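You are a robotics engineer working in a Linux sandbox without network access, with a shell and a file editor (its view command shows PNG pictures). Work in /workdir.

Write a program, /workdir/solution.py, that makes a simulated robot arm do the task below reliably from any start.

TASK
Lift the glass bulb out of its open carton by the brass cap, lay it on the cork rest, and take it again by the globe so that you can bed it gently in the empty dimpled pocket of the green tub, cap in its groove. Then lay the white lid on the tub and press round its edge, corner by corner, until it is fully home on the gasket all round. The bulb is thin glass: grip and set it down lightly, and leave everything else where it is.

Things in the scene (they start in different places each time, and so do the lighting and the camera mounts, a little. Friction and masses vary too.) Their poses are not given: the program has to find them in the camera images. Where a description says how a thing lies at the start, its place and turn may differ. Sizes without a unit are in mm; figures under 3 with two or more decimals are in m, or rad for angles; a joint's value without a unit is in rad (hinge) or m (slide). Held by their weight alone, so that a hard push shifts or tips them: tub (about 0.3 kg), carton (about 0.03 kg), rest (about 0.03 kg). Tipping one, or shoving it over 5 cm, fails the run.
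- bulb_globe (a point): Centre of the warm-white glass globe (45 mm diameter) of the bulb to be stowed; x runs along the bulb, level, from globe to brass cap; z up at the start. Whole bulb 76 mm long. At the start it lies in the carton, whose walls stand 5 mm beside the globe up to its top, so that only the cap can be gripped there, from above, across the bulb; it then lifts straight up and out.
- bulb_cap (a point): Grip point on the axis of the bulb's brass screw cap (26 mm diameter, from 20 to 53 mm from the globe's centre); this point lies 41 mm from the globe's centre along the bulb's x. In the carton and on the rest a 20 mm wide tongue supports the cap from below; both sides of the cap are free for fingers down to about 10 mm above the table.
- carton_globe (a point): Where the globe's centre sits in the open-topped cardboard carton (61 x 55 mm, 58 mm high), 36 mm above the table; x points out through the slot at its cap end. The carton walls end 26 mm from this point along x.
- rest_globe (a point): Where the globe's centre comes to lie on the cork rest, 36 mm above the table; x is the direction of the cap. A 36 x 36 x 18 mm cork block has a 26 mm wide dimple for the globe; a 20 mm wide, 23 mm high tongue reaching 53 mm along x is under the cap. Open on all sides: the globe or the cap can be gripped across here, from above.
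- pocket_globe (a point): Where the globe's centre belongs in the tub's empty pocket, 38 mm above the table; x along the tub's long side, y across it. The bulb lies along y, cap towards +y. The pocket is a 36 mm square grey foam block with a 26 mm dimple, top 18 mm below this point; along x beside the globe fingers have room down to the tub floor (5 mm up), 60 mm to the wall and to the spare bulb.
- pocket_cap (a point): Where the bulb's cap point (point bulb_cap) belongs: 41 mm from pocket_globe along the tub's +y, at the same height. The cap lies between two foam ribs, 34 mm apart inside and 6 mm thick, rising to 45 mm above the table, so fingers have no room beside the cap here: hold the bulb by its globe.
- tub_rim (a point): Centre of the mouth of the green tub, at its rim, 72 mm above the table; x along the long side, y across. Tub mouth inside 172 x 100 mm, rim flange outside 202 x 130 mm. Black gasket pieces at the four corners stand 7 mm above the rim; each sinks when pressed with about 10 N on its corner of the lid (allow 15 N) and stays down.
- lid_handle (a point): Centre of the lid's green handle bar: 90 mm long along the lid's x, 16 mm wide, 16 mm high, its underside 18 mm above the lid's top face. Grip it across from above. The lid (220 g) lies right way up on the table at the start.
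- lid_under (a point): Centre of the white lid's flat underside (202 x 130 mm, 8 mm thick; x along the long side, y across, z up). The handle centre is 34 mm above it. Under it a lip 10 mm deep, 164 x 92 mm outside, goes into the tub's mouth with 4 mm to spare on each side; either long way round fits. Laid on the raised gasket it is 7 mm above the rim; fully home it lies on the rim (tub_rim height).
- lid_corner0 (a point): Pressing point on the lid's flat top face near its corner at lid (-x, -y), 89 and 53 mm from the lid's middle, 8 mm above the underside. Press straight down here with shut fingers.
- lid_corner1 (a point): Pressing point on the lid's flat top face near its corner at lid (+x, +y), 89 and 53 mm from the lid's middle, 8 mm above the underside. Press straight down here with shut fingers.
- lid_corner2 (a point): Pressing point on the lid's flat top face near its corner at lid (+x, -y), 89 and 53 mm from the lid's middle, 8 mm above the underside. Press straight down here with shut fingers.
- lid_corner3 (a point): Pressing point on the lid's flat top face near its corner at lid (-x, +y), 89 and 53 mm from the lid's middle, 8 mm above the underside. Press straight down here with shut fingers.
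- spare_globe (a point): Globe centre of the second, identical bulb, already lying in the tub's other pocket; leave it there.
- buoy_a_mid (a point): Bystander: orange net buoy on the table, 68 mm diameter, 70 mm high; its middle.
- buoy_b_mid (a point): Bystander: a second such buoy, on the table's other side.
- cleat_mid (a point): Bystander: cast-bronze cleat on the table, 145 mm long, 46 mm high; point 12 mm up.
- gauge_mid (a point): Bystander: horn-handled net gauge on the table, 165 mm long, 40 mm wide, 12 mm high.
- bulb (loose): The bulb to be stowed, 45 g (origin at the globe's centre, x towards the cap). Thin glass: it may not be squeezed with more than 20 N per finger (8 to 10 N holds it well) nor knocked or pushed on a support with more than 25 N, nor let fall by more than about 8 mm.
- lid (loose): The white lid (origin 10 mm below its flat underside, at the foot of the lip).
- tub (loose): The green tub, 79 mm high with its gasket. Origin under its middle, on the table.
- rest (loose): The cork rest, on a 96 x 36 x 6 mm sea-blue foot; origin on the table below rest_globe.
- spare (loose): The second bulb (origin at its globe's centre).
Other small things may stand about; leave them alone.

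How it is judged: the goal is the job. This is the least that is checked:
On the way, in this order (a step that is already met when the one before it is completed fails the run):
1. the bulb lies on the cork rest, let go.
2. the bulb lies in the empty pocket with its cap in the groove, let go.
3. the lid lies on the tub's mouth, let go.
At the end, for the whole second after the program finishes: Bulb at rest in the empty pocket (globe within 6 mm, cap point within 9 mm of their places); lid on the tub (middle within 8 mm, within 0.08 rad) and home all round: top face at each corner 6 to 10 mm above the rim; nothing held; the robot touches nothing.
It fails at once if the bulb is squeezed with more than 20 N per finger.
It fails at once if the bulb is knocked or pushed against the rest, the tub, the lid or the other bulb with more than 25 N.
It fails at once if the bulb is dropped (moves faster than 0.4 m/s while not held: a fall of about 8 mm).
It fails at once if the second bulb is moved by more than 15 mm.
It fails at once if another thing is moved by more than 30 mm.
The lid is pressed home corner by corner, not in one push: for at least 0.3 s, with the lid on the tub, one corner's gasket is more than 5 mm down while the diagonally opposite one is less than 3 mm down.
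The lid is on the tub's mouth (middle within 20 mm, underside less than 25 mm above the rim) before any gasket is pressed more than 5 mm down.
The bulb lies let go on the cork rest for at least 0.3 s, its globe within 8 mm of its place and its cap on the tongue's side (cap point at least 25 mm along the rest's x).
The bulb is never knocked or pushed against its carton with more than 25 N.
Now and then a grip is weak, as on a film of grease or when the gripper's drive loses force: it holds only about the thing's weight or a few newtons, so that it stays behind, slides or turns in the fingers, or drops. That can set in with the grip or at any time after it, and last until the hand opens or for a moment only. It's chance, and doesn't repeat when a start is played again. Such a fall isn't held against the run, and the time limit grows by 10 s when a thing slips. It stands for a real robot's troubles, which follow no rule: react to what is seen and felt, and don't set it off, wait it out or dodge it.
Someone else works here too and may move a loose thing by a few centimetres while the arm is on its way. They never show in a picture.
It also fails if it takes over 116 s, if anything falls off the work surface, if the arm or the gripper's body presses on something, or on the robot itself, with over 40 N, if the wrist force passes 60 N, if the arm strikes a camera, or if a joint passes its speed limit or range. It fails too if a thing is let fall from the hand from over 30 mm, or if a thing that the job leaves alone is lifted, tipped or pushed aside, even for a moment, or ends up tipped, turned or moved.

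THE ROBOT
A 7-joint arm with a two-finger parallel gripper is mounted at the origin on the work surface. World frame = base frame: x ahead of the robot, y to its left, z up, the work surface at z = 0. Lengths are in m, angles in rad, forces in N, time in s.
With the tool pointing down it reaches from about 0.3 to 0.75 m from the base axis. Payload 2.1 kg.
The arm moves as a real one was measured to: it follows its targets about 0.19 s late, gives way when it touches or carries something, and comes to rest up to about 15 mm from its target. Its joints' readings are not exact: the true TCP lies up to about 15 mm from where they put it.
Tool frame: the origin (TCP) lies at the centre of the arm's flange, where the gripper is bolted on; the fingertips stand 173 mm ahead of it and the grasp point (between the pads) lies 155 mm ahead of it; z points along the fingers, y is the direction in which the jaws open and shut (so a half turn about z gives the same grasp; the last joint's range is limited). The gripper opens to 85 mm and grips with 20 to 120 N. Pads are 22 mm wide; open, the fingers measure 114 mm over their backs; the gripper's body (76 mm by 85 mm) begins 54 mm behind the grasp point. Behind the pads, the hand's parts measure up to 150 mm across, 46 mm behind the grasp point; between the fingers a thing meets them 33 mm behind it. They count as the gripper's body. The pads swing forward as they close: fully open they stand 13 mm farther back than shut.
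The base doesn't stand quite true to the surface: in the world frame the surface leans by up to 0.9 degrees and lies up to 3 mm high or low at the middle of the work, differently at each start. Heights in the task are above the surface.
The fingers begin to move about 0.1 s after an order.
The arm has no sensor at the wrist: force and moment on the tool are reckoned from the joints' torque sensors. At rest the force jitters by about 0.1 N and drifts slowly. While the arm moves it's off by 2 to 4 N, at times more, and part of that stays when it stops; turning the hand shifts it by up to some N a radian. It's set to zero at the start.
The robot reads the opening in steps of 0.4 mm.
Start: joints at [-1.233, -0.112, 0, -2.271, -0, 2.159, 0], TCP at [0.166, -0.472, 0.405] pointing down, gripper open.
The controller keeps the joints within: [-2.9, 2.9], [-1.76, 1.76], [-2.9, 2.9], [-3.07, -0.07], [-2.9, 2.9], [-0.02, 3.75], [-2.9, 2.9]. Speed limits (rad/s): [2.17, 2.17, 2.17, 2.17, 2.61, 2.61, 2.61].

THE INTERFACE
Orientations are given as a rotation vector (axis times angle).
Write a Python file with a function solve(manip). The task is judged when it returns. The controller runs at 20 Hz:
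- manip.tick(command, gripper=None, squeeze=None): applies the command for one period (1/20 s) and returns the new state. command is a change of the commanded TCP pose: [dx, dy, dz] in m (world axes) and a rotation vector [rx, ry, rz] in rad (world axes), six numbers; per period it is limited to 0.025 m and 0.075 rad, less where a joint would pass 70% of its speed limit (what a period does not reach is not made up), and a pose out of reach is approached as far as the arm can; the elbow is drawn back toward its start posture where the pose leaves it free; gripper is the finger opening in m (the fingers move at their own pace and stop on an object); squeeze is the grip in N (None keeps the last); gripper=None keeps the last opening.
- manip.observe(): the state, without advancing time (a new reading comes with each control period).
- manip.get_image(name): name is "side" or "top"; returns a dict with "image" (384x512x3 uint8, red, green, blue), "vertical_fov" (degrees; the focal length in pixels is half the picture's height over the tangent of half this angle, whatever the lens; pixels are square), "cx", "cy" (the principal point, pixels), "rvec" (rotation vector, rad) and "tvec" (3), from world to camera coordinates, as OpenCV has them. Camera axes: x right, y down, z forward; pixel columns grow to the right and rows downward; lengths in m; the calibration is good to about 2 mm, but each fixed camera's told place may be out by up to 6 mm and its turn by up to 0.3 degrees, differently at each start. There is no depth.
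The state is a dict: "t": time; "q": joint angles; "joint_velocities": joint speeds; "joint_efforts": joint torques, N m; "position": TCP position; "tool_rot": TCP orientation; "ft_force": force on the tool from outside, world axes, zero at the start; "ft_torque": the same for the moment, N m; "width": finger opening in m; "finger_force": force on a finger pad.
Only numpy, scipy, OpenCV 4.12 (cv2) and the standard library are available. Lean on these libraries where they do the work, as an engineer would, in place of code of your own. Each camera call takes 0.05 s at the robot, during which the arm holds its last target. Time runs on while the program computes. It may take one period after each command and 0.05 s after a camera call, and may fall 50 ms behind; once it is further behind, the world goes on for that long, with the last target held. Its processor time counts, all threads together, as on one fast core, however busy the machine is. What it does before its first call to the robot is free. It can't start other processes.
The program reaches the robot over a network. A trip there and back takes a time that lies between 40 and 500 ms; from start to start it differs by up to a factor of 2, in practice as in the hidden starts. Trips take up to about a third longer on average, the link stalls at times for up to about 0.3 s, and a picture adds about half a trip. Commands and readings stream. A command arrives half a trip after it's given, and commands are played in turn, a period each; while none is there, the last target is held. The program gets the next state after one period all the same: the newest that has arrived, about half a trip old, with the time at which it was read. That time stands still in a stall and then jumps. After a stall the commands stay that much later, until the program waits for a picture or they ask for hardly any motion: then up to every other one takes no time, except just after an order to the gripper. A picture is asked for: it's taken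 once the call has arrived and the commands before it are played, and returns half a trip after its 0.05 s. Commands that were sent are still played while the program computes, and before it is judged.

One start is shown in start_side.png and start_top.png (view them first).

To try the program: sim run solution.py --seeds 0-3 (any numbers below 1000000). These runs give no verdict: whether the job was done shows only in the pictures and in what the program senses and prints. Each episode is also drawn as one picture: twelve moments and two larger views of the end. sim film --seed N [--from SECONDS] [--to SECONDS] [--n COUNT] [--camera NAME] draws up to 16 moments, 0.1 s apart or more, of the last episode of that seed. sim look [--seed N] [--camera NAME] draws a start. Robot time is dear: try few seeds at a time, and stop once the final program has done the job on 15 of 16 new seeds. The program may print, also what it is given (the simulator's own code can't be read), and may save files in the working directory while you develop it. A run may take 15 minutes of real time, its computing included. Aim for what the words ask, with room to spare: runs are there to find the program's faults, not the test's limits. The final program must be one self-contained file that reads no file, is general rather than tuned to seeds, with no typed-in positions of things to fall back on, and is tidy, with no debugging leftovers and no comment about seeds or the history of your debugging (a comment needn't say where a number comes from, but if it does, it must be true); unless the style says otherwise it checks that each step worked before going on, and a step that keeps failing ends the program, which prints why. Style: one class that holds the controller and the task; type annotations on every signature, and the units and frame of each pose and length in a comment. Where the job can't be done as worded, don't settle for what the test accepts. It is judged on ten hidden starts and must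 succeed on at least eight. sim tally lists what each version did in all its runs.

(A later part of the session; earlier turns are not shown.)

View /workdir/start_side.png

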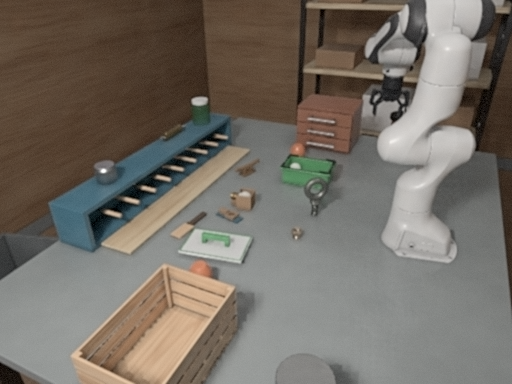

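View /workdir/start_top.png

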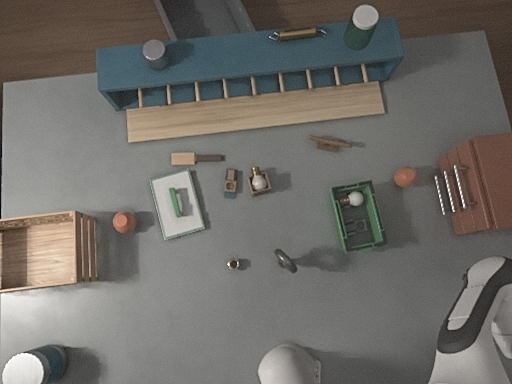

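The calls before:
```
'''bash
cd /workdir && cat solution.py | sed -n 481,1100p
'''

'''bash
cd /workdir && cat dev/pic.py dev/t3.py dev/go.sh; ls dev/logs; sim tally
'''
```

```text
                 new: bool) -> tuple[float, Array]:
    """Look for a level thing at any turn, within an x and y range and with its origin at a height (m, table frame).

    Gives the search's score and the thing's pose in the table frame.
    """
    x0, x1, y0, y1 = bounds
    cell, far = 0.004, 100.0  # m a pixel; m from the table to a made-up camera that looks straight down
    size = (round((y1 - y0) / cell), round((x1 - x0) / cell))
    corners = np.array([(x, y, height + OUTLINE[name]) for x in (x0, x1) for y in (y0, y1)])
    above = Record(frame=np.array([[0, 1, 0, -y0], [1, 0, 0, -x0], [0, 0, -1, far], [0, 0, 0, 1]]),
                   focal=far / cell, centre=np.zeros(2))
    warp = cv2.getPerspectiveTransform(np.float32(project(view, corners)), np.float32(project(above, corners)))
    above.image, above.tone, above.plate, above.free = (
        cv2.warpPerspective(np.float32(layer), warp, size, borderMode=cv2.BORDER_REPLICATE)
        for layer in (view.image, view.tone, view.plate, free))
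    yaws = np.arange(0, np.pi if name == "lid" else 2 * np.pi, np.pi / 14)
    poses = [level((x0 + x1) / 2, (y0 + y1) / 2, height, yaw) for yaw in yaws]
    match = search(above, MODELS[name], poses, max(size), above.free, new)
    # The turn is chosen again in the real picture, where the thing's sides show.
    poses = [pose((*(cell * match.shift[::-1]), 0)) @ where for where in poses]
    match = search(view, MODELS[name], poses, 8, free, new)
    where = poses[match.index]
    rates = project(view, where[:3, 3] + 0.01 * np.eye(3)[:2]) - project(view, where[:3, 3])
    return match.score, pose((*(0.01 * np.linalg.solve(rates.T, match.shift)), 0)) @ where


def through_lens(view: Record, drawn: Array, colour: bool) -> Array:
    """What the camera makes of a sharp picture's lightness or colour, as one row per pixel."""
    sigma, gain, radius, colour_sigma = LENS[view.name]
    soft = blur(np.ascontiguousarray(drawn), colour_sigma if colour else sigma)
    return (soft if colour else soft + gain * (soft - blur(soft, radius))).reshape(-1, drawn.shape[2])


def refine(view: Record, shape: Record, place: Callable[[Array], Array], start: Array, free: Array,
           new: bool) -> Record:
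    """Fit a shape to the picture by Gauss-Newton steps, finding its colours and background on the way.

    place turns a few numbers, each worth about half a pixel, into a pose in the table frame. Gives the
    numbers, their information matrix, and the share of the contrast that the shape explains.
    """
    values, nudges = np.array(start, float), np.eye(len(start))
    area = window(view, apply(place(values), shape.points), 7)
    image, plate = (cv2.cvtColor(crop(layer, area), cv2.COLOR_RGB2YCrCb) * np.float32([1, 2, 2])
                    for layer in (view.image, view.plate))
    plate, free = plate * new, crop(free, area)
    weight, bands = free, (slice(0, 1), slice(1, 3))
    for step in range(10):
        drawn = draw(view, shape, place(values), area, shape.shading)
        solid = blur(drawn[..., ::4].sum(2), 0.8)
        used = np.flatnonzero((solid > 0.004) * free)
        if len(used) < 30:
            return Record(values=values, information=0 * nudges, explained=0.0)
        around = np.dstack([image - plate, np.ones_like(free)]) * ((solid < 0.04) * free)[..., None]
        around = blur(around, 1.3) + 0.01 * blur(around, 4) + 1e-5 * around.mean((0, 1))
        behind = plate + around[..., :3] / (around[..., 3:] + 1e-12)
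        contrast = (image - behind).reshape(-1, 3)[used]
        terms = [through_lens(view, drawn, colour)[used] for colour in (False, True)]
        own = [contrast[:, band] + term[:, ::4].sum(1, keepdims=True) * behind.reshape(-1, 3)[used, band]
               for term, band in zip(terms, bands)]
        for _ in range(2 if step == 0 else 1):
            weighted = [term.T * weight.ravel()[used] for term in terms]
            solvers = [np.linalg.inv(w @ term + 0.02 * np.eye(len(w), dtype=np.float32)) @ w
                       for w, term in zip(weighted, terms)]
            paints = [solver @ target for solver, target in zip(solvers, own)]
            misfit = np.hstack([target - term @ paint for target, term, paint in zip(own, terms, paints)])
            energy = np.zeros(free.shape, np.float32)
            energy.flat[used] = (misfit ** 2).sum(1)
            scale = max(64.0, 3 * float(np.median(energy.flat[used])))
            weight = free / (1 + blur(energy, 0.7) / scale)
        if step % 3 == 0:
            colours = np.c_[shape.shading @ np.hstack(paints), shape.colours[:, 3]]
            changes = np.stack([draw(view, shape, place(values + nudge), area, colours)
                                - draw(view, shape, place(values - nudge), area, colours) for nudge in nudges], -1)
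            changes = (changes[:, :, :3] - changes[:, :, 3:] * behind[..., None]) / 2
            slopes = [through_lens(view, changes[:, :, band].reshape(*free.shape, -1), band.start > 0)
                      for band in bands]
        slope = np.hstack([s[used] - term @ (solver @ s[used]) for s, term, solver in zip(slopes, terms, solvers)])
        slope = slope.reshape(-1, len(values))
        pull = slope.T * np.repeat(weight.ravel()[used], 3) / scale
        information = pull @ slope
        move = np.linalg.solve(information + 0.05 * nudges, pull @ misfit.ravel())
        values += np.clip(1.3 * move, -3, 3)
        if np.abs(move).max() < 0.07:
            break
    return Record(values=values, information=information, explained=1 - energy.sum() / (contrast ** 2).sum())


def locate(view: Record, shape: Record, poses: list[Array], turns: Array, reach: int, free: Array, new: bool) -> Record:
    """Search round some poses (table frame), then refine across the picture and about some axes (own frame).

    Gives the pose, the share explained, and the fit as a measurement: pixels of some of the shape's
    points, the matrix that turns their errors into half pixels of shift and turn, and the noise of those.
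    """
    match = search(view, shape, poses, reach, free, new)
    points, first = shape.points[::7], poses[match.index]
    axes = block_diag((view.frame @ first)[:2, :3], turns)

    def moved(amounts: Array) -> Array:
        return first @ pose(*np.split(amounts @ axes, 2))

    def pixels(amounts: Array) -> Array:
        return project(view, apply(moved(amounts), points)).ravel()

    rates = np.array([pixels(step) - pixels(-step) for step in 0.001 * np.eye(len(axes))]).T / 0.002
    unit = 0.5 / np.sqrt(2 * (rates ** 2).mean(0))
    to_values = np.linalg.pinv(rates * unit)
    start = np.r_[2 * match.shift, np.zeros(len(turns))]
    fit = refine(view, shape, lambda values: moved(values * unit), start, free, new)
    floor = np.diag([0.2, 0.2] + [0.5] * len(turns))
    return Record(pose=moved(fit.values * unit), explained=fit.explained, points=points,
                  pixels=pixels(fit.values * unit), to_values=to_values,
                  noise=4 * np.linalg.inv(fit.information + 1e-4 * np.eye(len(axes))) + floor)


def search_bulb(view: Record, bounds: Sequence[float], height: float, free: Array) -> tuple[float, Array]:
    """Like search_table for the bulb, but allowing for shadow and weighing the finds by how well they fit."""
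    finds = []
    for tone in (view.tone, shaded_tone(view)):
        lit, untried = Record(**{**vars(view), "tone": tone}), free
        for _ in range(2):
            score, where = search_table(lit, "bulb", bounds, height, untried, True)
            explained = locate(lit, MODELS["bulb"], [where], np.eye(3)[2:], 1, free, False).explained
            finds.append((score * max(0.0, explained) ** 3, where))
            if finds[-1][0] > 0.45:
                return finds[-1]
            untried = untried & ~silhouette(view, MODELS["bulb"], where)
    return max(finds, key=itemgetter(0))


def bulb_evidence(view: Record, poses: list[Array], free: Array) -> Array:
    """For each pose (table frame), by how many free pixels a bulb there suits the picture better than the plate.

    The glass may be anything from bright white to grey in the hand's shadow, so only hues are held fixed.
    """
    bulb = MODELS["bulb"]
    area = window(view, np.vstack([apply(where, bulb.points[::5]) for where in poses]), 2)
    image, tone = crop(view.image, area), crop(view.tone, area)

    def misfit(colour: Array, darkest: float, lightest: float) -> Array:
        gain = np.clip((image * colour).sum(2) / ((colour ** 2).sum(2) + 1), darkest, lightest)
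        odd = (image - gain[..., None] * colour) / tone
        return np.minimum((odd.mean(2) / 0.12) ** 2 + odd.var(2) / 0.09 ** 2, 1)

    behind = misfit(crop(view.plate, area), 0.75, 1.05)
    gains = np.dstack([behind - misfit(tone * PAINTS[paint], 0.5, 1.3) for paint in ("brass", "glass")])
    gains *= crop(free, area)[..., None]
    return np.array([(draw(view, bulb, where, area, bulb.shading[:, ::4]) * gains).sum() for where in poses])


def find_disc(view: Record, edge: Array, reach: int) -> Optional[Array]:
    """Shift (px) that lays a ring of points (m, table frame) on a dark disc's edge, if there is one."""
    ring = project(view, edge)
    outward = (np.roll(ring, -1, 0) - np.roll(ring, 1, 0))[:, ::-1] * (1, -1)
    outward *= np.sign((outward * (ring - ring.mean(0))).sum()) / np.linalg.norm(outward, axis=1, keepdims=True)
    grey = cv2.cvtColor(np.float32(view.image), cv2.COLOR_RGB2GRAY)

    def rise(pixels: Array) -> Array:
        outside, inside = (cv2.remap(grey, np.float32(pixels + side * outward), None, cv2.INTER_CUBIC)
                           for side in (0.6, -0.6))
        return outside - inside

    shifts = np.mgrid[-reach:reach + 1, -reach:reach + 1].reshape(2, -1).T
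    shift = shifts[np.clip(rise(ring + shifts[:, None]), -10, 30).mean(1).argmax()].astype(float)
    terms = np.c_[outward, np.ones(len(ring))]
    for span in (2.0, 1.2):
        offsets = np.arange(-span, span + 0.01, 0.1)
        rises = rise(ring + shift + offsets[:, None, None] * outward)
        offset, strength = offsets[rises.argmax(0)], np.clip(rises.max(0) / 30, 0, 1) ** 2
        weight = strength
        for _ in range(5):
            solution = np.linalg.lstsq(terms * weight[:, None], offset * weight, rcond=None)[0]
            misfit = offset - terms @ solution
            weight = strength / np.hypot(1, misfit / 0.3)
        shift += solution[:2]
    return shift if np.mean(strength * (np.abs(misfit) < 0.5)) > 0.65 else None


class BulbPacker:
    """The controller and the task. A step that goes wrong raises RuntimeError and is tried again."""

    def __init__(self, manip: Any) -> None:
        self.manip = manip
        self.state = manip.observe()
        self.start_posture = np.array(self.state["q"])  # rad
        self.estimate, self.covariance = np.r_[USUAL_ERRORS, np.zeros(len(PRIOR) - 7)], np.diag(PRIOR ** 2)
        self.anchors: dict[str, Array] = {}  # pose that a thing's slot corrects: table frame, or tool if held
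        self.held: Optional[str] = None
        self.slack = 0  # readings in a row without any force on the pads
        self.bulb_seat: Optional[str] = "carton"  # the thing that the bulb lies on, if any
        self.grip = BY_CAP  # how the bulb is or was last held
        self.jammed = False  # the lid as it lies now could not be pressed home
        self.pictures: dict[str, Record] = {}
        self.delay = 14  # periods from a command to the reading that shows it; timed with each pair of pictures
        self.posture = self.start_posture.copy()  # rad, the joint readings wanted now
        self.speeds = np.zeros(7)  # rad/s, the joint speeds wanted now
        self.slide = np.zeros(7)  # -1..1, the way each joint last moved
        self.commanded = link_frames(self.posture)[-1]  # the robot's target pose, world frame
        self.trim = np.zeros(6)  # added to the aim to cancel what the arm's model misses
        self.aim = pose_aim(self.tool(self.posture))
        self.trail = [self.aim]  # the latest aims
        self.push = 0.0  # N, downward force asked for
        self.opening, self.squeeze = 0.085, LEAST_SQUEEZE  # m, N

    def say(self, text: object) -> None:
        print(f"{self.state['t']:5.1f} s: {text}")

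    # ------------------------------------------------------------ the estimate
    def table(self, estimate: Optional[Array] = None) -> Array:
        """The table frame's pose in the world; its height is counted at the middle of the work area."""
        height, *lean = (self.estimate if estimate is None else estimate)[TABLE]
        middle = np.mean(WORK_AREA[:2])
        return pose((middle, 0, height), (*lean, 0)) @ pose((-middle, 0, 0))

    def tool(self, q: Array, estimate: Optional[Array] = None) -> Array:
        """The tool's true pose in the table frame at these joint readings."""
        estimate = self.estimate if estimate is None else estimate
        return np.linalg.inv(self.table(estimate)) @ link_frames(q + estimate[JOINTS])[-1]

    def local(self, name: str, estimate: Optional[Array] = None) -> Array:
        """A thing's or camera's pose in the frame that it is anchored to."""
        correction = (self.estimate if estimate is None else estimate)[SLOTS[name]]
        return self.anchors[name] @ pose(correction[:3], correction[3:])

    def where(self, name: str, q: Optional[Array] = None, estimate: Optional[Array] = None) -> Array:
        """A thing's pose in the table frame."""
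        if name != self.held:
            return self.local(name, estimate)
        return self.tool(self.state["q"] if q is None else q, estimate) @ self.local(name, estimate)

    def seat(self, name: str, estimate: Optional[Array] = None) -> Array:
        """The pose of a bulb that lies properly on this thing, in the table frame."""
        return self.local(name, estimate) @ level(*SEATS[name])

    def view(self, name: str, estimate: Optional[Array] = None) -> Record:
        """A camera's latest picture with its corrected pose."""
        frame = np.linalg.inv(self.local(name, estimate)) @ self.table(estimate)  # the table frame in the camera's
        return Record(**vars(self.pictures[name]), frame=frame)

    def slope(self, function: Callable[[Array], Array]) -> Array:
        """The Jacobian of a function of the estimate."""
        now = function(self.estimate)
        slope = np.zeros((len(now), len(self.estimate)))
        for i in np.flatnonzero(np.diag(self.covariance)):
            slope[:, i] = (function(self.estimate + 1e-5 * (np.arange(len(self.estimate)) == i)) - now) / 1e-5
        return slope

    def anchor(self, name: str, where: Callable[[Array], Array], doubt: Sequence[float]) -> None:
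        """Start afresh on a thing, whose pose is where(estimate) give or take doubt (m, rad; own frame)."""
        slot, origin, change = SLOTS[name], where(self.estimate), np.eye(len(self.estimate))
        change[slot] = self.slope(lambda estimate: twist(np.eye(4), np.linalg.solve(origin, where(estimate))))
< truncated lines 251-362 >
...side = self.view("side")
        tool, hand = self.tool(side.q), model(hand_faces(self.state["width"]))
        fit = locate(side, hand, [tool], (side.frame @ tool)[2:3, :3], 6, np.ones(side.image.shape[:2]), True)
        fit.noise += np.diag([0.1, 0.1, 4])  # the links are only sketched, which spoils the turn most
        if fit.explained > 0.7:
            self.learn_fit("side", fit, lambda estimate: self.tool(side.q, estimate))

    def look(self) -> None:
        """Stop, take pictures, learn what they say of the arm, and bring the plates up to date."""
        self.wait(0.25)
        self.take_pictures()
        self.measure_arm()
        for camera, picture in self.pictures.items():
            view = self.view(camera)
            hidden = self.arm_pixels(view, view.q)
            if self.held:
                hidden |= silhouette(view, MODELS[self.held], self.where(self.held))
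            clear = cv2.dilate(np.uint8(hidden), np.ones((21, 21), np.uint8)) == 0
            picture.plate[clear] = picture.image[clear]

    def spot(self, name: str, near: Optional[Array] = None, reach: float = NUDGE, height: float = 0.0) -> Array:
        """A thing's rough pose in the table frame, from the top picture, if its origin is at this height (m).

        It is looked for within reach (m) of a pose, if one is given, or else all over the work area.
        """
        top, bounds = self.view("top"), WORK_AREA
        free = ~self.arm_pixels(top, top.q)
        if self.held:
            free &= ~silhouette(top, MODELS[self.held], self.where(self.held))
        if near is not None:
            reach += np.linalg.norm(MODELS[name].points[:, :2], axis=1).max() + 0.02
            bounds = (near[:2, 3:] + (-reach, reach)).ravel()
        if name == "bulb":  # much looks like a bulb, so it has to be new to its place, or else in its carton
            free &= ~silhouette(top, MODELS["bulb"], self.where("tub") @ level(*SPARE, np.pi / 2))
            top.plate = np.where(silhouette(top, MODELS["bulb"], self.seat("carton"))[..., None], top.tone, top.first)
            score, where = search_bulb(top, bounds, height, free)
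        else:
            score, where = search_table(top, name, bounds, height, free, False)
        if score < (0.1 if name == "bulb" else 0.4):
            raise RuntimeError(f"the {name} is nowhere to be seen")
        return where

    def find(self, name: str, near: Optional[Array] = None) -> None:
        """Find a thing that stands on the table in the top picture, close to a pose if one is given."""
        where = self.spot(name, near)
        self.anchor(name, lambda _: where, UPRIGHT)
        if not self.measure(name, "top", 3):
            raise RuntimeError(f"what looks most like the {name} does not fit its shape")

    def step_aside(self, point: Sequence[float], radius: float) -> None:
        """Swing about the base just far enough for the top camera to see a disc (m, table frame), and look."""
        view = self.view("top")
        disc = np.vstack([circle(r, 24) for r in np.linspace(0, radius, 4)]) + point
        columns, rows = np.clip(project(view, disc), 0, np.array(view.image.shape[1::-1]) - 1).astype(int).T
        bearing, height, posture = np.arctan2(self.aim[1], self.aim[0]), max(self.aim[2], CARRY), self.posture

        def swung(angle: float) -> Array:
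            return aim_at((SWING * np.cos(angle), SWING * np.sin(angle), height), self.aim[5] + angle - bearing)

        for _ in range(4):
            posture = self.towards(posture, self.table() @ aim_pose(swung(bearing)), np.zeros(7))
        margin = 0.1 if self.held == "lid" else 0.0  # rad
        for goal in sorted(np.arange(-1.1, 1.0, 0.08), key=lambda angle: abs(angle - bearing)):  # rad about the base
            angle = goal - bearing - margin * np.sign(goal - bearing)
            if not self.arm_pixels(view, posture + angle * np.eye(7)[0])[rows, columns].any():
                break
        else:
            goal = -1.1
        self.move(at_height(self.aim, height), 0.25)
        self.move(swung(goal))
        self.look()

    def find_again(self, name: str) -> None:
        """Get out of the top camera's way and find a thing that may have been moved."""
        last = self.where(name)
        if name == "bulb":
            self.find_bulb(last)
        elif name == "lid":
            self.find_lid(last)
        else:
            self.step_aside(last[:3, 3], np.abs(MODELS[name].points[:, :2]).max() + 0.04)
            self.find(name, last)
            self.measure(name, "side", 3)

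    def approach(self, name: str, hover: Callable[[], Array]) -> None:
        """Go to an aim close over a thing and make sure that it is still there: someone may move it meanwhile."""
        unmoved = False
        for _ in range(ATTEMPTS):
            goal = hover()
            self.move(at_height(goal, max(goal[2], self.aim[2])))
            self.move(goal, 0.25)
            self.look()
            fits = [fit for camera in ("top", "side") if (fit := self.sight(name, camera, 10))]
            if unmoved or fits and max(fits, key=lambda fit: fit.shown).moved < 2.0:
                return
            before = self.where(name)
            self.find_again(name)
            distance = np.linalg.norm((self.where(name) - before)[:2, 3])  # m
            self.say(f"on a second look the {name} is {1000 * distance:.0f} mm from where it was")
            unmoved = distance < 0.005  # it was only hard to see from the side
        raise RuntimeError(f"the {name} is never where it was last seen")

    # ------------------------------------------------------------ moving
    def reached(self) -> Array:
        """The aim that the latest joint readings amount to."""
        return pose_aim(self.tool(self.state["q"]))

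    def towards(self, posture: Array, goal: Array, wish: Array) -> Array:
        """One Newton step of the joint readings to a tool pose (world frame), as like a wished step (rad) as can be."""
        frames = link_frames(posture + self.estimate[JOINTS])
        moves = jacobian(frames)
        return posture + wish + np.linalg.pinv(moves) @ (twist(frames[-1], goal) - moves @ wish)

    def tick(self, aim: Array, trimmed: Sequence[float] = TRIMMED) -> None:
        """Follow an aim for one period, leading the arm by what its friction and damping will hold back."""
        self.aim, self.trail = aim, self.trail[-self.delay - 3:] + [aim]
        lever = np.array([1, 1, 1, 0.1, 0.1, 0.1])  # m per m and m per rad
        error = self.trail[max(0, len(self.trail) - 1 - self.delay)] - self.reached()
        error -= np.clip(error, -0.0003 / lever, 0.0003 / lever)
        calm = 1 / (1 + (np.ptp(self.trail, axis=0) * lever / 0.002) ** 2)
        calm[[0, 1, 3, 4, 5]] *= min(calm[[0, 1, 5]])
        self.trim += 0.4 / self.delay * calm * trimmed * error
        self.trim = np.clip(self.trim, -0.008 / lever, 0.008 / lever)

        goal = self.table() @ aim_pose(aim + self.trim)  # the tool's pose, world frame
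        posture = self.towards(self.posture, goal, ELBOW_PULL * (self.start_posture - self.posture))
        posture = self.towards(posture, goal, np.zeros(7))
        moves = jacobian(link_frames(posture))
        speeds = (posture - self.posture) / PERIOD
        speeding_up = (speeds - self.speeds) / PERIOD
        self.posture, self.speeds = posture, speeds
        self.slide = np.clip(self.slide + speeds * PERIOD / 0.001, -1, 1)
        press = np.array([0, 0, -self.push])
        torque = (FRICTION * self.slide + TORQUE_BIAS + moves.T @ np.r_[press, np.cross(FINGERTIP * goal[:3, 2], press)]
                  + 0.8 * (JOINT_DAMPER + moves.T @ TOOL_DAMPER @ moves) @ speeds
                  + 0.8 * (JOINT_INERTIA + moves.T @ TOOL_MASS @ moves) @ speeding_up)
        lead = np.linalg.solve(JOINT_SPRING + moves.T @ TOOL_SPRING @ moves, torque)  # rad

        # The robot drops what exceeds its limits, so stay inside them and send the rest next time.
        command = twist(self.commanded, link_frames(posture + lead)[-1])
        command /= max(1, np.linalg.norm(command[:3]) / 0.024, np.linalg.norm(command[3:]) / 0.072,
                       np.max(np.abs(np.linalg.pinv(moves) @ command) / JOINT_STEP))
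        turn = Rotation.from_rotvec(command[3:]) * Rotation.from_matrix(self.commanded[:3, :3])
        self.commanded = pose(self.commanded[:3, 3] + command[:3], turn.as_rotvec())
        self.state = self.manip.tick(command, self.opening, self.squeeze)
        self.slack = self.slack + 1 if self.state["finger_force"] < 0.05 or self.state["width"] < 0.008 else 0
        if self.held and self.slack > 3:
            raise RuntimeError(f"the {self.held} slipped out of the fingers")

    def wait(self, duration: float, trimmed: Sequence[float] = TRIMMED) -> None:
        """Hold the aim for a duration (s)."""
        for _ in range(round(duration / PERIOD)):
            self.tick(self.aim, trimmed)

    def move(self, goal: Array, speed: float = 0.33) -> None:
        """Move to an aim at up to a speed (m/s). Long moves swing round the base, well out from it."""
        ends = np.array([[np.hypot(*aim[:2]), np.arctan2(aim[1], aim[0]), *aim[2:]] for aim in (self.aim, goal)])
        change = ends[1] - ends[0]
        if not change.any():
            return
        bulge = max(0.0, SWING - ends[:, 0].mean()) if abs(change[1]) > 0.6 else 0.0  # m
        length = np.linalg.norm([change[0], change[1] * (ends[:, 0].max() + bulge), change[2]])  # m
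        cruise = max(length / speed, np.linalg.norm(change[3:]) / 1.15, abs(change[5] - change[1]) / 1.35)  # s
        ramp = np.clip(np.sqrt(cruise * 0.4), 0.15, 0.45)  # s
        count = round((max(cruise, ramp) + ramp) / PERIOD)
        times = (np.arange(count) + 0.5) * PERIOD
        pace = np.sin(np.pi / 2 * np.minimum(np.minimum(times, times[::-1]) / ramp, 1)) ** 2
        for share in np.cumsum(pace) / pace.sum():
            radius, bearing, *others = ends[0] + share * change
            radius += bulge * np.sin(np.pi * share)
            self.tick(np.r_[radius * np.cos(bearing), radius * np.sin(bearing), others])

    def settle(self) -> None:
        """Wait until the pinch point is within a millimetre or so of its aim."""
        for count in range(30):
            error = np.abs(self.aim - self.reached())  # m and rad, table frame
            if count >= self.delay and np.all(error < (0.0011, 0.0011, 0.002, 0.02, 0.02, 0.012)):
                return
            self.tick(self.aim)
        if error[:3].max() > 0.004:
            raise RuntimeError("the hand does not get to its aim")

    def lower(self, goal: Array, enough: float) -> None:
        """Set down what is held at an aim, until it pushes back with enough force (N) or is surely down.

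        Contact well above the aim means that the thing is askew, and a little more force may right it.
        """
        self.move(at_height(goal, goal[2] + 0.014), 0.11)
        self.settle()
        forces: list[float] = []
        for height in np.r_[np.arange(0.014, -0.009, -0.0007), [-0.009] * self.delay]:  # m above the aim
            self.tick(at_height(goal, goal[2] + height), (height > 0.005, height > 0.005, 0, 0, 0, 0))
            forces.append(self.state["ft_force"][2])
            # The force reading shifts as the arm starts to move, so count from its least value after that.
            moving = forces[self.delay + 2:]
            limit = enough + np.clip(1000 * (self.reached()[2] - goal[2] - 0.003), 0, 4)  # N
            if len(moving) > 3 and np.mean(moving[-2:]) - np.convolve(moving, np.ones(3) / 3, "valid").min() > limit:
                break
        landed = self.reached()[2]  # m above the table
        self.say(f"the {self.held} is set down {1000 * (landed - goal[2]):+.1f} mm from the expected height")
        for height in np.linspace(self.aim[2], landed - 0.001, 4)[1:]:
            self.tick(at_height(goal, height), UNTRIMMED)

    def set_fingers(self, opening: float) -> None:
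        """Order an opening (m) and wait until the readings show that the fingers have stopped."""
        self.opening, widths = opening, []
        while len(widths) < self.delay + 3 or np.ptp(widths[-3:]) > 0.0005 and len(widths) < 50:
            read = self.state["t"]
            self.tick(self.aim, UNTRIMMED)
            if self.state["t"] > read:
                widths.append(self.state["width"])

    def let_go(self, opening: float) -> None:
        """Open the fingers to an opening (m); what they held stays where it is."""
        name, q = self.held, np.array(self.state["q"])
        if name:
            self.anchor(name, lambda estimate: self.where(name, q, estimate), (0.001, 0.001, 0.001, 0, 0, 0.01))
        self.held, self.opening, self.squeeze = None, opening, LEAST_SQUEEZE
        for _ in range(40):
            self.tick(self.aim, UNTRIMMED)
            if self.state["width"] > opening - 0.003:
                return
        raise RuntimeError("the fingers do not open")

    def descend(self, goal: Array) -> None:
        """Bring the open hand straight down to an aim."""
        self.move(at_height(goal, self.aim[2]))
        self.settle()
        self.move(goal, 0.12)
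        self.settle()

    def roomiest(self, point: Array, yaw: float, opening: float, bearer: Optional[str],
                 skews: Sequence[float] = (0,)) -> tuple[float, Array]:
        """The room (m) and the aim at a point of the bulb (m, table frame) that best keep the hand off other things.

        The hand leans if it must, or turns from the yaw by one of the skews (rad). The bulb's bearer does not count.
        """
        hand = skin(model(hand_faces(opening)))  # m, tool frame
        things = cKDTree(np.vstack([apply(self.where(name), SKINS[name]) for name in SKINS if name != bearer]))
        plenty, choices = 0.01, []  # m
        for skew, lean in product(skews, (0, 0.12, -0.12, 0.24, -0.24, 0.36, -0.36)):
            aim = aim_at(point, yaw + skew, lean)
            points = apply(aim_pose(aim), hand)  # m, table frame
            points = points[points[:, 2] < 0.1]
            room = min(things.query(points, distance_upper_bound=plenty)[0].min(initial=plenty),
                       points[:, 2].min(initial=1) - 0.004)
            choices.append((room - 0.004 * abs(lean) - 0.006 * abs(skew), room, aim))
            if choices[0][1] >= plenty:
                break
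        return max(choices, key=itemgetter(0))[1:]

    # ------------------------------------------------------------ the bulb
    def find_bulb(self, near: Optional[Array] = None) -> None:
        """Step aside, find the bulb, close to a pose if one is given, and see what it lies on."""
        self.step_aside(*(EVERYTHING if near is None else (near[:3, 3], 0.08)))
        if near is None:
            self.anchors.pop("bulb", None)
            self.find("tub", self.where("tub"))
        where = self.spot("bulb", near, height=SEATS["rest"][2])
```

```text
import sys;sys.path.insert(0,'/workdir')
import solution as S, numpy as np, pickle, cv2
from util import save,grid
def load(n): return pickle.load(open('/workdir/dev/logs/%s.pkl'%n,'rb'))
def rebuild(L,snap,late=False):
    class F:
        def observe(s): return s.st
        def get_image(s,n): p=s.p[n];s.st=p['s'];return p['shot']
    f=F();f.st=L['pics'][0]['s'];f.p={p['name']:p for p in L['pics'][:2]};b=S.BulbPacker(f);b.take_pictures()
    f.p={p['name']:p for p in L['pics'][:snap['npics']]};b.take_pictures()
    b.estimate=snap['est'].copy();b.covariance=snap['cov'].copy();b.anchors=dict(snap['anchors']);b.held=snap['held'];b.state=snap['state']
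    for c,p in (snap['plates'] or {}).items(): b.pictures[c].plate=p
    return b
def tile(b,name,cam,fit=None,R=32,Z=7):
    v=b.view(cam);W=b.where(name,v.q);c=S.project(v,S.apply(W,S.MODELS[name].points).mean(0)).round()
    if name in('lid','tub'): R,Z=56,4
    t=cv2.resize(cv2.getRectSubPix(v.image,(2*R,2*R),tuple(c)),None,fx=Z,fy=Z,interpolation=cv2.INTER_CUBIC);t=(255*(t/255)**.7).astype(np.uint8)
    z=S.Record(frame=v.frame,focal=v.focal*Z,centre=(v.centre-c+R)*Z-.5)
    for sh,T,col in [(S.MODELS[name],W,(255,0,0)),(S.model(S.hand_faces(b.state['width'])),b.tool(v.q),(255,255,0))][:1+(cam=='side')]+([(S.MODELS[name],fit,(0,255,255))] if fit is not None else []):
        m=(S.draw(z,sh,T,(0,0,2*R*Z,2*R*Z),sh.colours[:,3:])[...,0]>.5).astype(np.uint8);cv2.drawContours(t,cv2.findContours(m,cv2.RETR_LIST,cv2.CHAIN_APPROX_NONE)[0],-1,col,1)
    return t
if __name__=='__main__':
    tiles=[]
    for n in sys.argv[1].split(','):
      L=load(n)
      for t,k,v,snap in L['ev']:
        if k[:5] in('sight','check') and t>1.5 and v[0] in sys.argv[2] and (v[2] or v[1]=='side') and (len(sys.argv)<4 or float(sys.argv[3])<=t<=float(sys.argv[4])):
            im=tile(rebuild(L,snap),v[0],v[1],v[3] if v[2] else None);cv2.putText(im,'%s %.1f %s %s'%(n,t,v[0],v[2]),(3,15),0,.55,(255,255,255),2);tiles.append(im)
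    save('/tmp/a.png',grid(tiles[:12],4))
import sys;sys.path.insert(0,'/workdir')
from util import starts,save,grid,pickle,glob
import solution as S, numpy as np, cv2, time
from pic import load,rebuild
np.set_printoptions(precision=2,suppress=True,linewidth=220)
class Fake:
    def __init__(s,im): s.im=im
    def observe(s): return s.im['s']
    def get_image(s,n): return s.im[n]
def cases():
    out=[]
    for i,im in enumerate(starts()):
        b=S.BulbPacker(Fake(im));b.take_pictures();names=("tub","lid","carton","rest")
        for n in names: b.find(n)
        for n in names: b.measure(n,'side',6)
        b.manip=None;out.append((str(i),b))
    return out
def local(v,sig):
    ratio=np.log((v.image+np.float32(5))/(v.tone+5));m=ratio.mean(2)
    w=np.exp(-S.blur(ratio.var(2),.7)/.03**2)*(m>-.6)*(m<.2)
    return v.tone*np.exp(S.blur(w*m,sig)/(S.blur(w,sig)+.02))[...,None]
if __name__=='__main__':
    C=cases();pickle.dump(C,open('cases.pkl','wb'))
    L=load('b_3066');snap=[e[3] for e in L['ev'] if e[1]=='say'][0];b=rebuild(L,snap);b.held=None;b.anchors.pop('bulb');b.measure('rest','top',1);t=b.view('top');t.tone=local(t,6)
    w=S.search_table(t,'rest',(.48,.68,-.02,.16),0,~b.arm_pixels(t,t.q),False)[1];print(w[:3,3]);b.anchor('rest',lambda _:w,S.UPRIGHT);C.append(('sh',b))
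    for sig in(0,4,7,12):
      for name in('rest','carton'):
        R=[]
        for n,b in C:
            if n=='sh' and name=='carton': continue
            v=b.view('top')
            if sig: v.tone=local(v,sig)
            free=~b.arm_pixels(v,v.q);T=b.where(name);bd=(T[:2,3:]+(-.09,.09)).ravel()
            s0=S.search_table(v,name,bd,0,free,False)[0]
            s2=S.search(v,S.MODELS[name],[T@S.level(0,0,0,np.pi)],12,free,False).score
            s1=S.search_table(v,name,S.WORK_AREA,0,free&~S.silhouette(v,S.MODELS[name],T),False)[0];R.append((s0,s1,s2))
        print(sig,name);print(np.array(R).T)
cd /workdir; (cat solution.py; echo "_INJECT={$2}"; cat dev/hooks.py) > dev/traced.py; sim run dev/traced.py --seeds $1
1113.pkl
1508.pkl
202.pkl
2484.pkl
2761.pkl
3066.pkl
6374.pkl
6707.pkl
7786.pkl
7969.pkl
8550.pkl
8713.pkl
9268.pkl
b_2761.pkl
b_3066.pkl
b_7786.pkl
b_9268.pkl
c_2761.pkl
c_3066.pkl
c_7786.pkl
c_9268.pkl
d_1508.pkl
d_3066.pkl
d_6707.pkl
d_8550.pkl
e_202.pkl
e_3066.pkl
e_7786.pkl
e_8713.pkl
g_1113.pkl
g_3066.pkl
g_7786.pkl
g_7969.pkl
h_7969.pkl
s0_a.pkl
s1_a.pkl
versions 1-6: 23 runs
version 7, dev/traced.py: 1 runs, on seeds 0; peak wrist force 4 N, highest fall 0 mm, largest shift of a thing to be left alone 4 mm
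version 8, dev/traced.py: 1 runs, on seeds 0; peak wrist force 4 N, highest fall 0 mm, largest shift of a thing to be left alone 2 mm
version 9, dev/probe4.py: 4 runs, on seeds 0,5-6,9; peak wrist force 4 N, highest fall 0 mm, largest shift of a thing to be left alone 0 mm
version 10, dev/traced.py: 2 runs, on seeds 0-1; peak wrist force 21 N, highest fall 0 mm, largest shift of a thing to be left alone 4 mm
version 11, dev/traced.py: 4 runs, on seeds 1-4; peak wrist force 24 N, highest fall 1 mm, largest shift of a thing to be left alone 4 mm
version 12, dev/traced.py: 4 runs, on seeds 1-4; peak wrist force 24 N, highest fall 72 mm, largest shift of a thing to be left alone 19 mm
version 13, dev/traced.py: 4 runs, on seeds 3,5-6,9; peak wrist force 24 N, highest fall 59 mm, largest shift of a thing to be left alone 65 mm
version 14, dev/traced.py: 4 runs, on seeds 3-4,7-8; peak wrist force 24 N, highest fall 53 mm, largest shift of a thing to be left alone 3 mm
version 15, dev/traced.py: 4 runs, on seeds 3-4,10-11; peak wrist force 23 N, highest fall 0 mm, largest shift of a thing to be left alone 3 mm
version 16, dev/traced.py: 4 runs, on seeds 3-4,10-11; peak wrist force 6 N, highest fall 0 mm, largest shift of a thing to be left alone 0 mm
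version 17, solution.py as it stands: 8 runs, on seeds 100-107; peak wrist force 24 N, highest fall 1 mm, largest shift of a thing to be left alone 3 mm
version 18, dev/traced.py: 1 runs, on seeds 106; peak wrist force 2 N, highest fall 0 mm, largest shift of a thing to be left alone 0 mm
```

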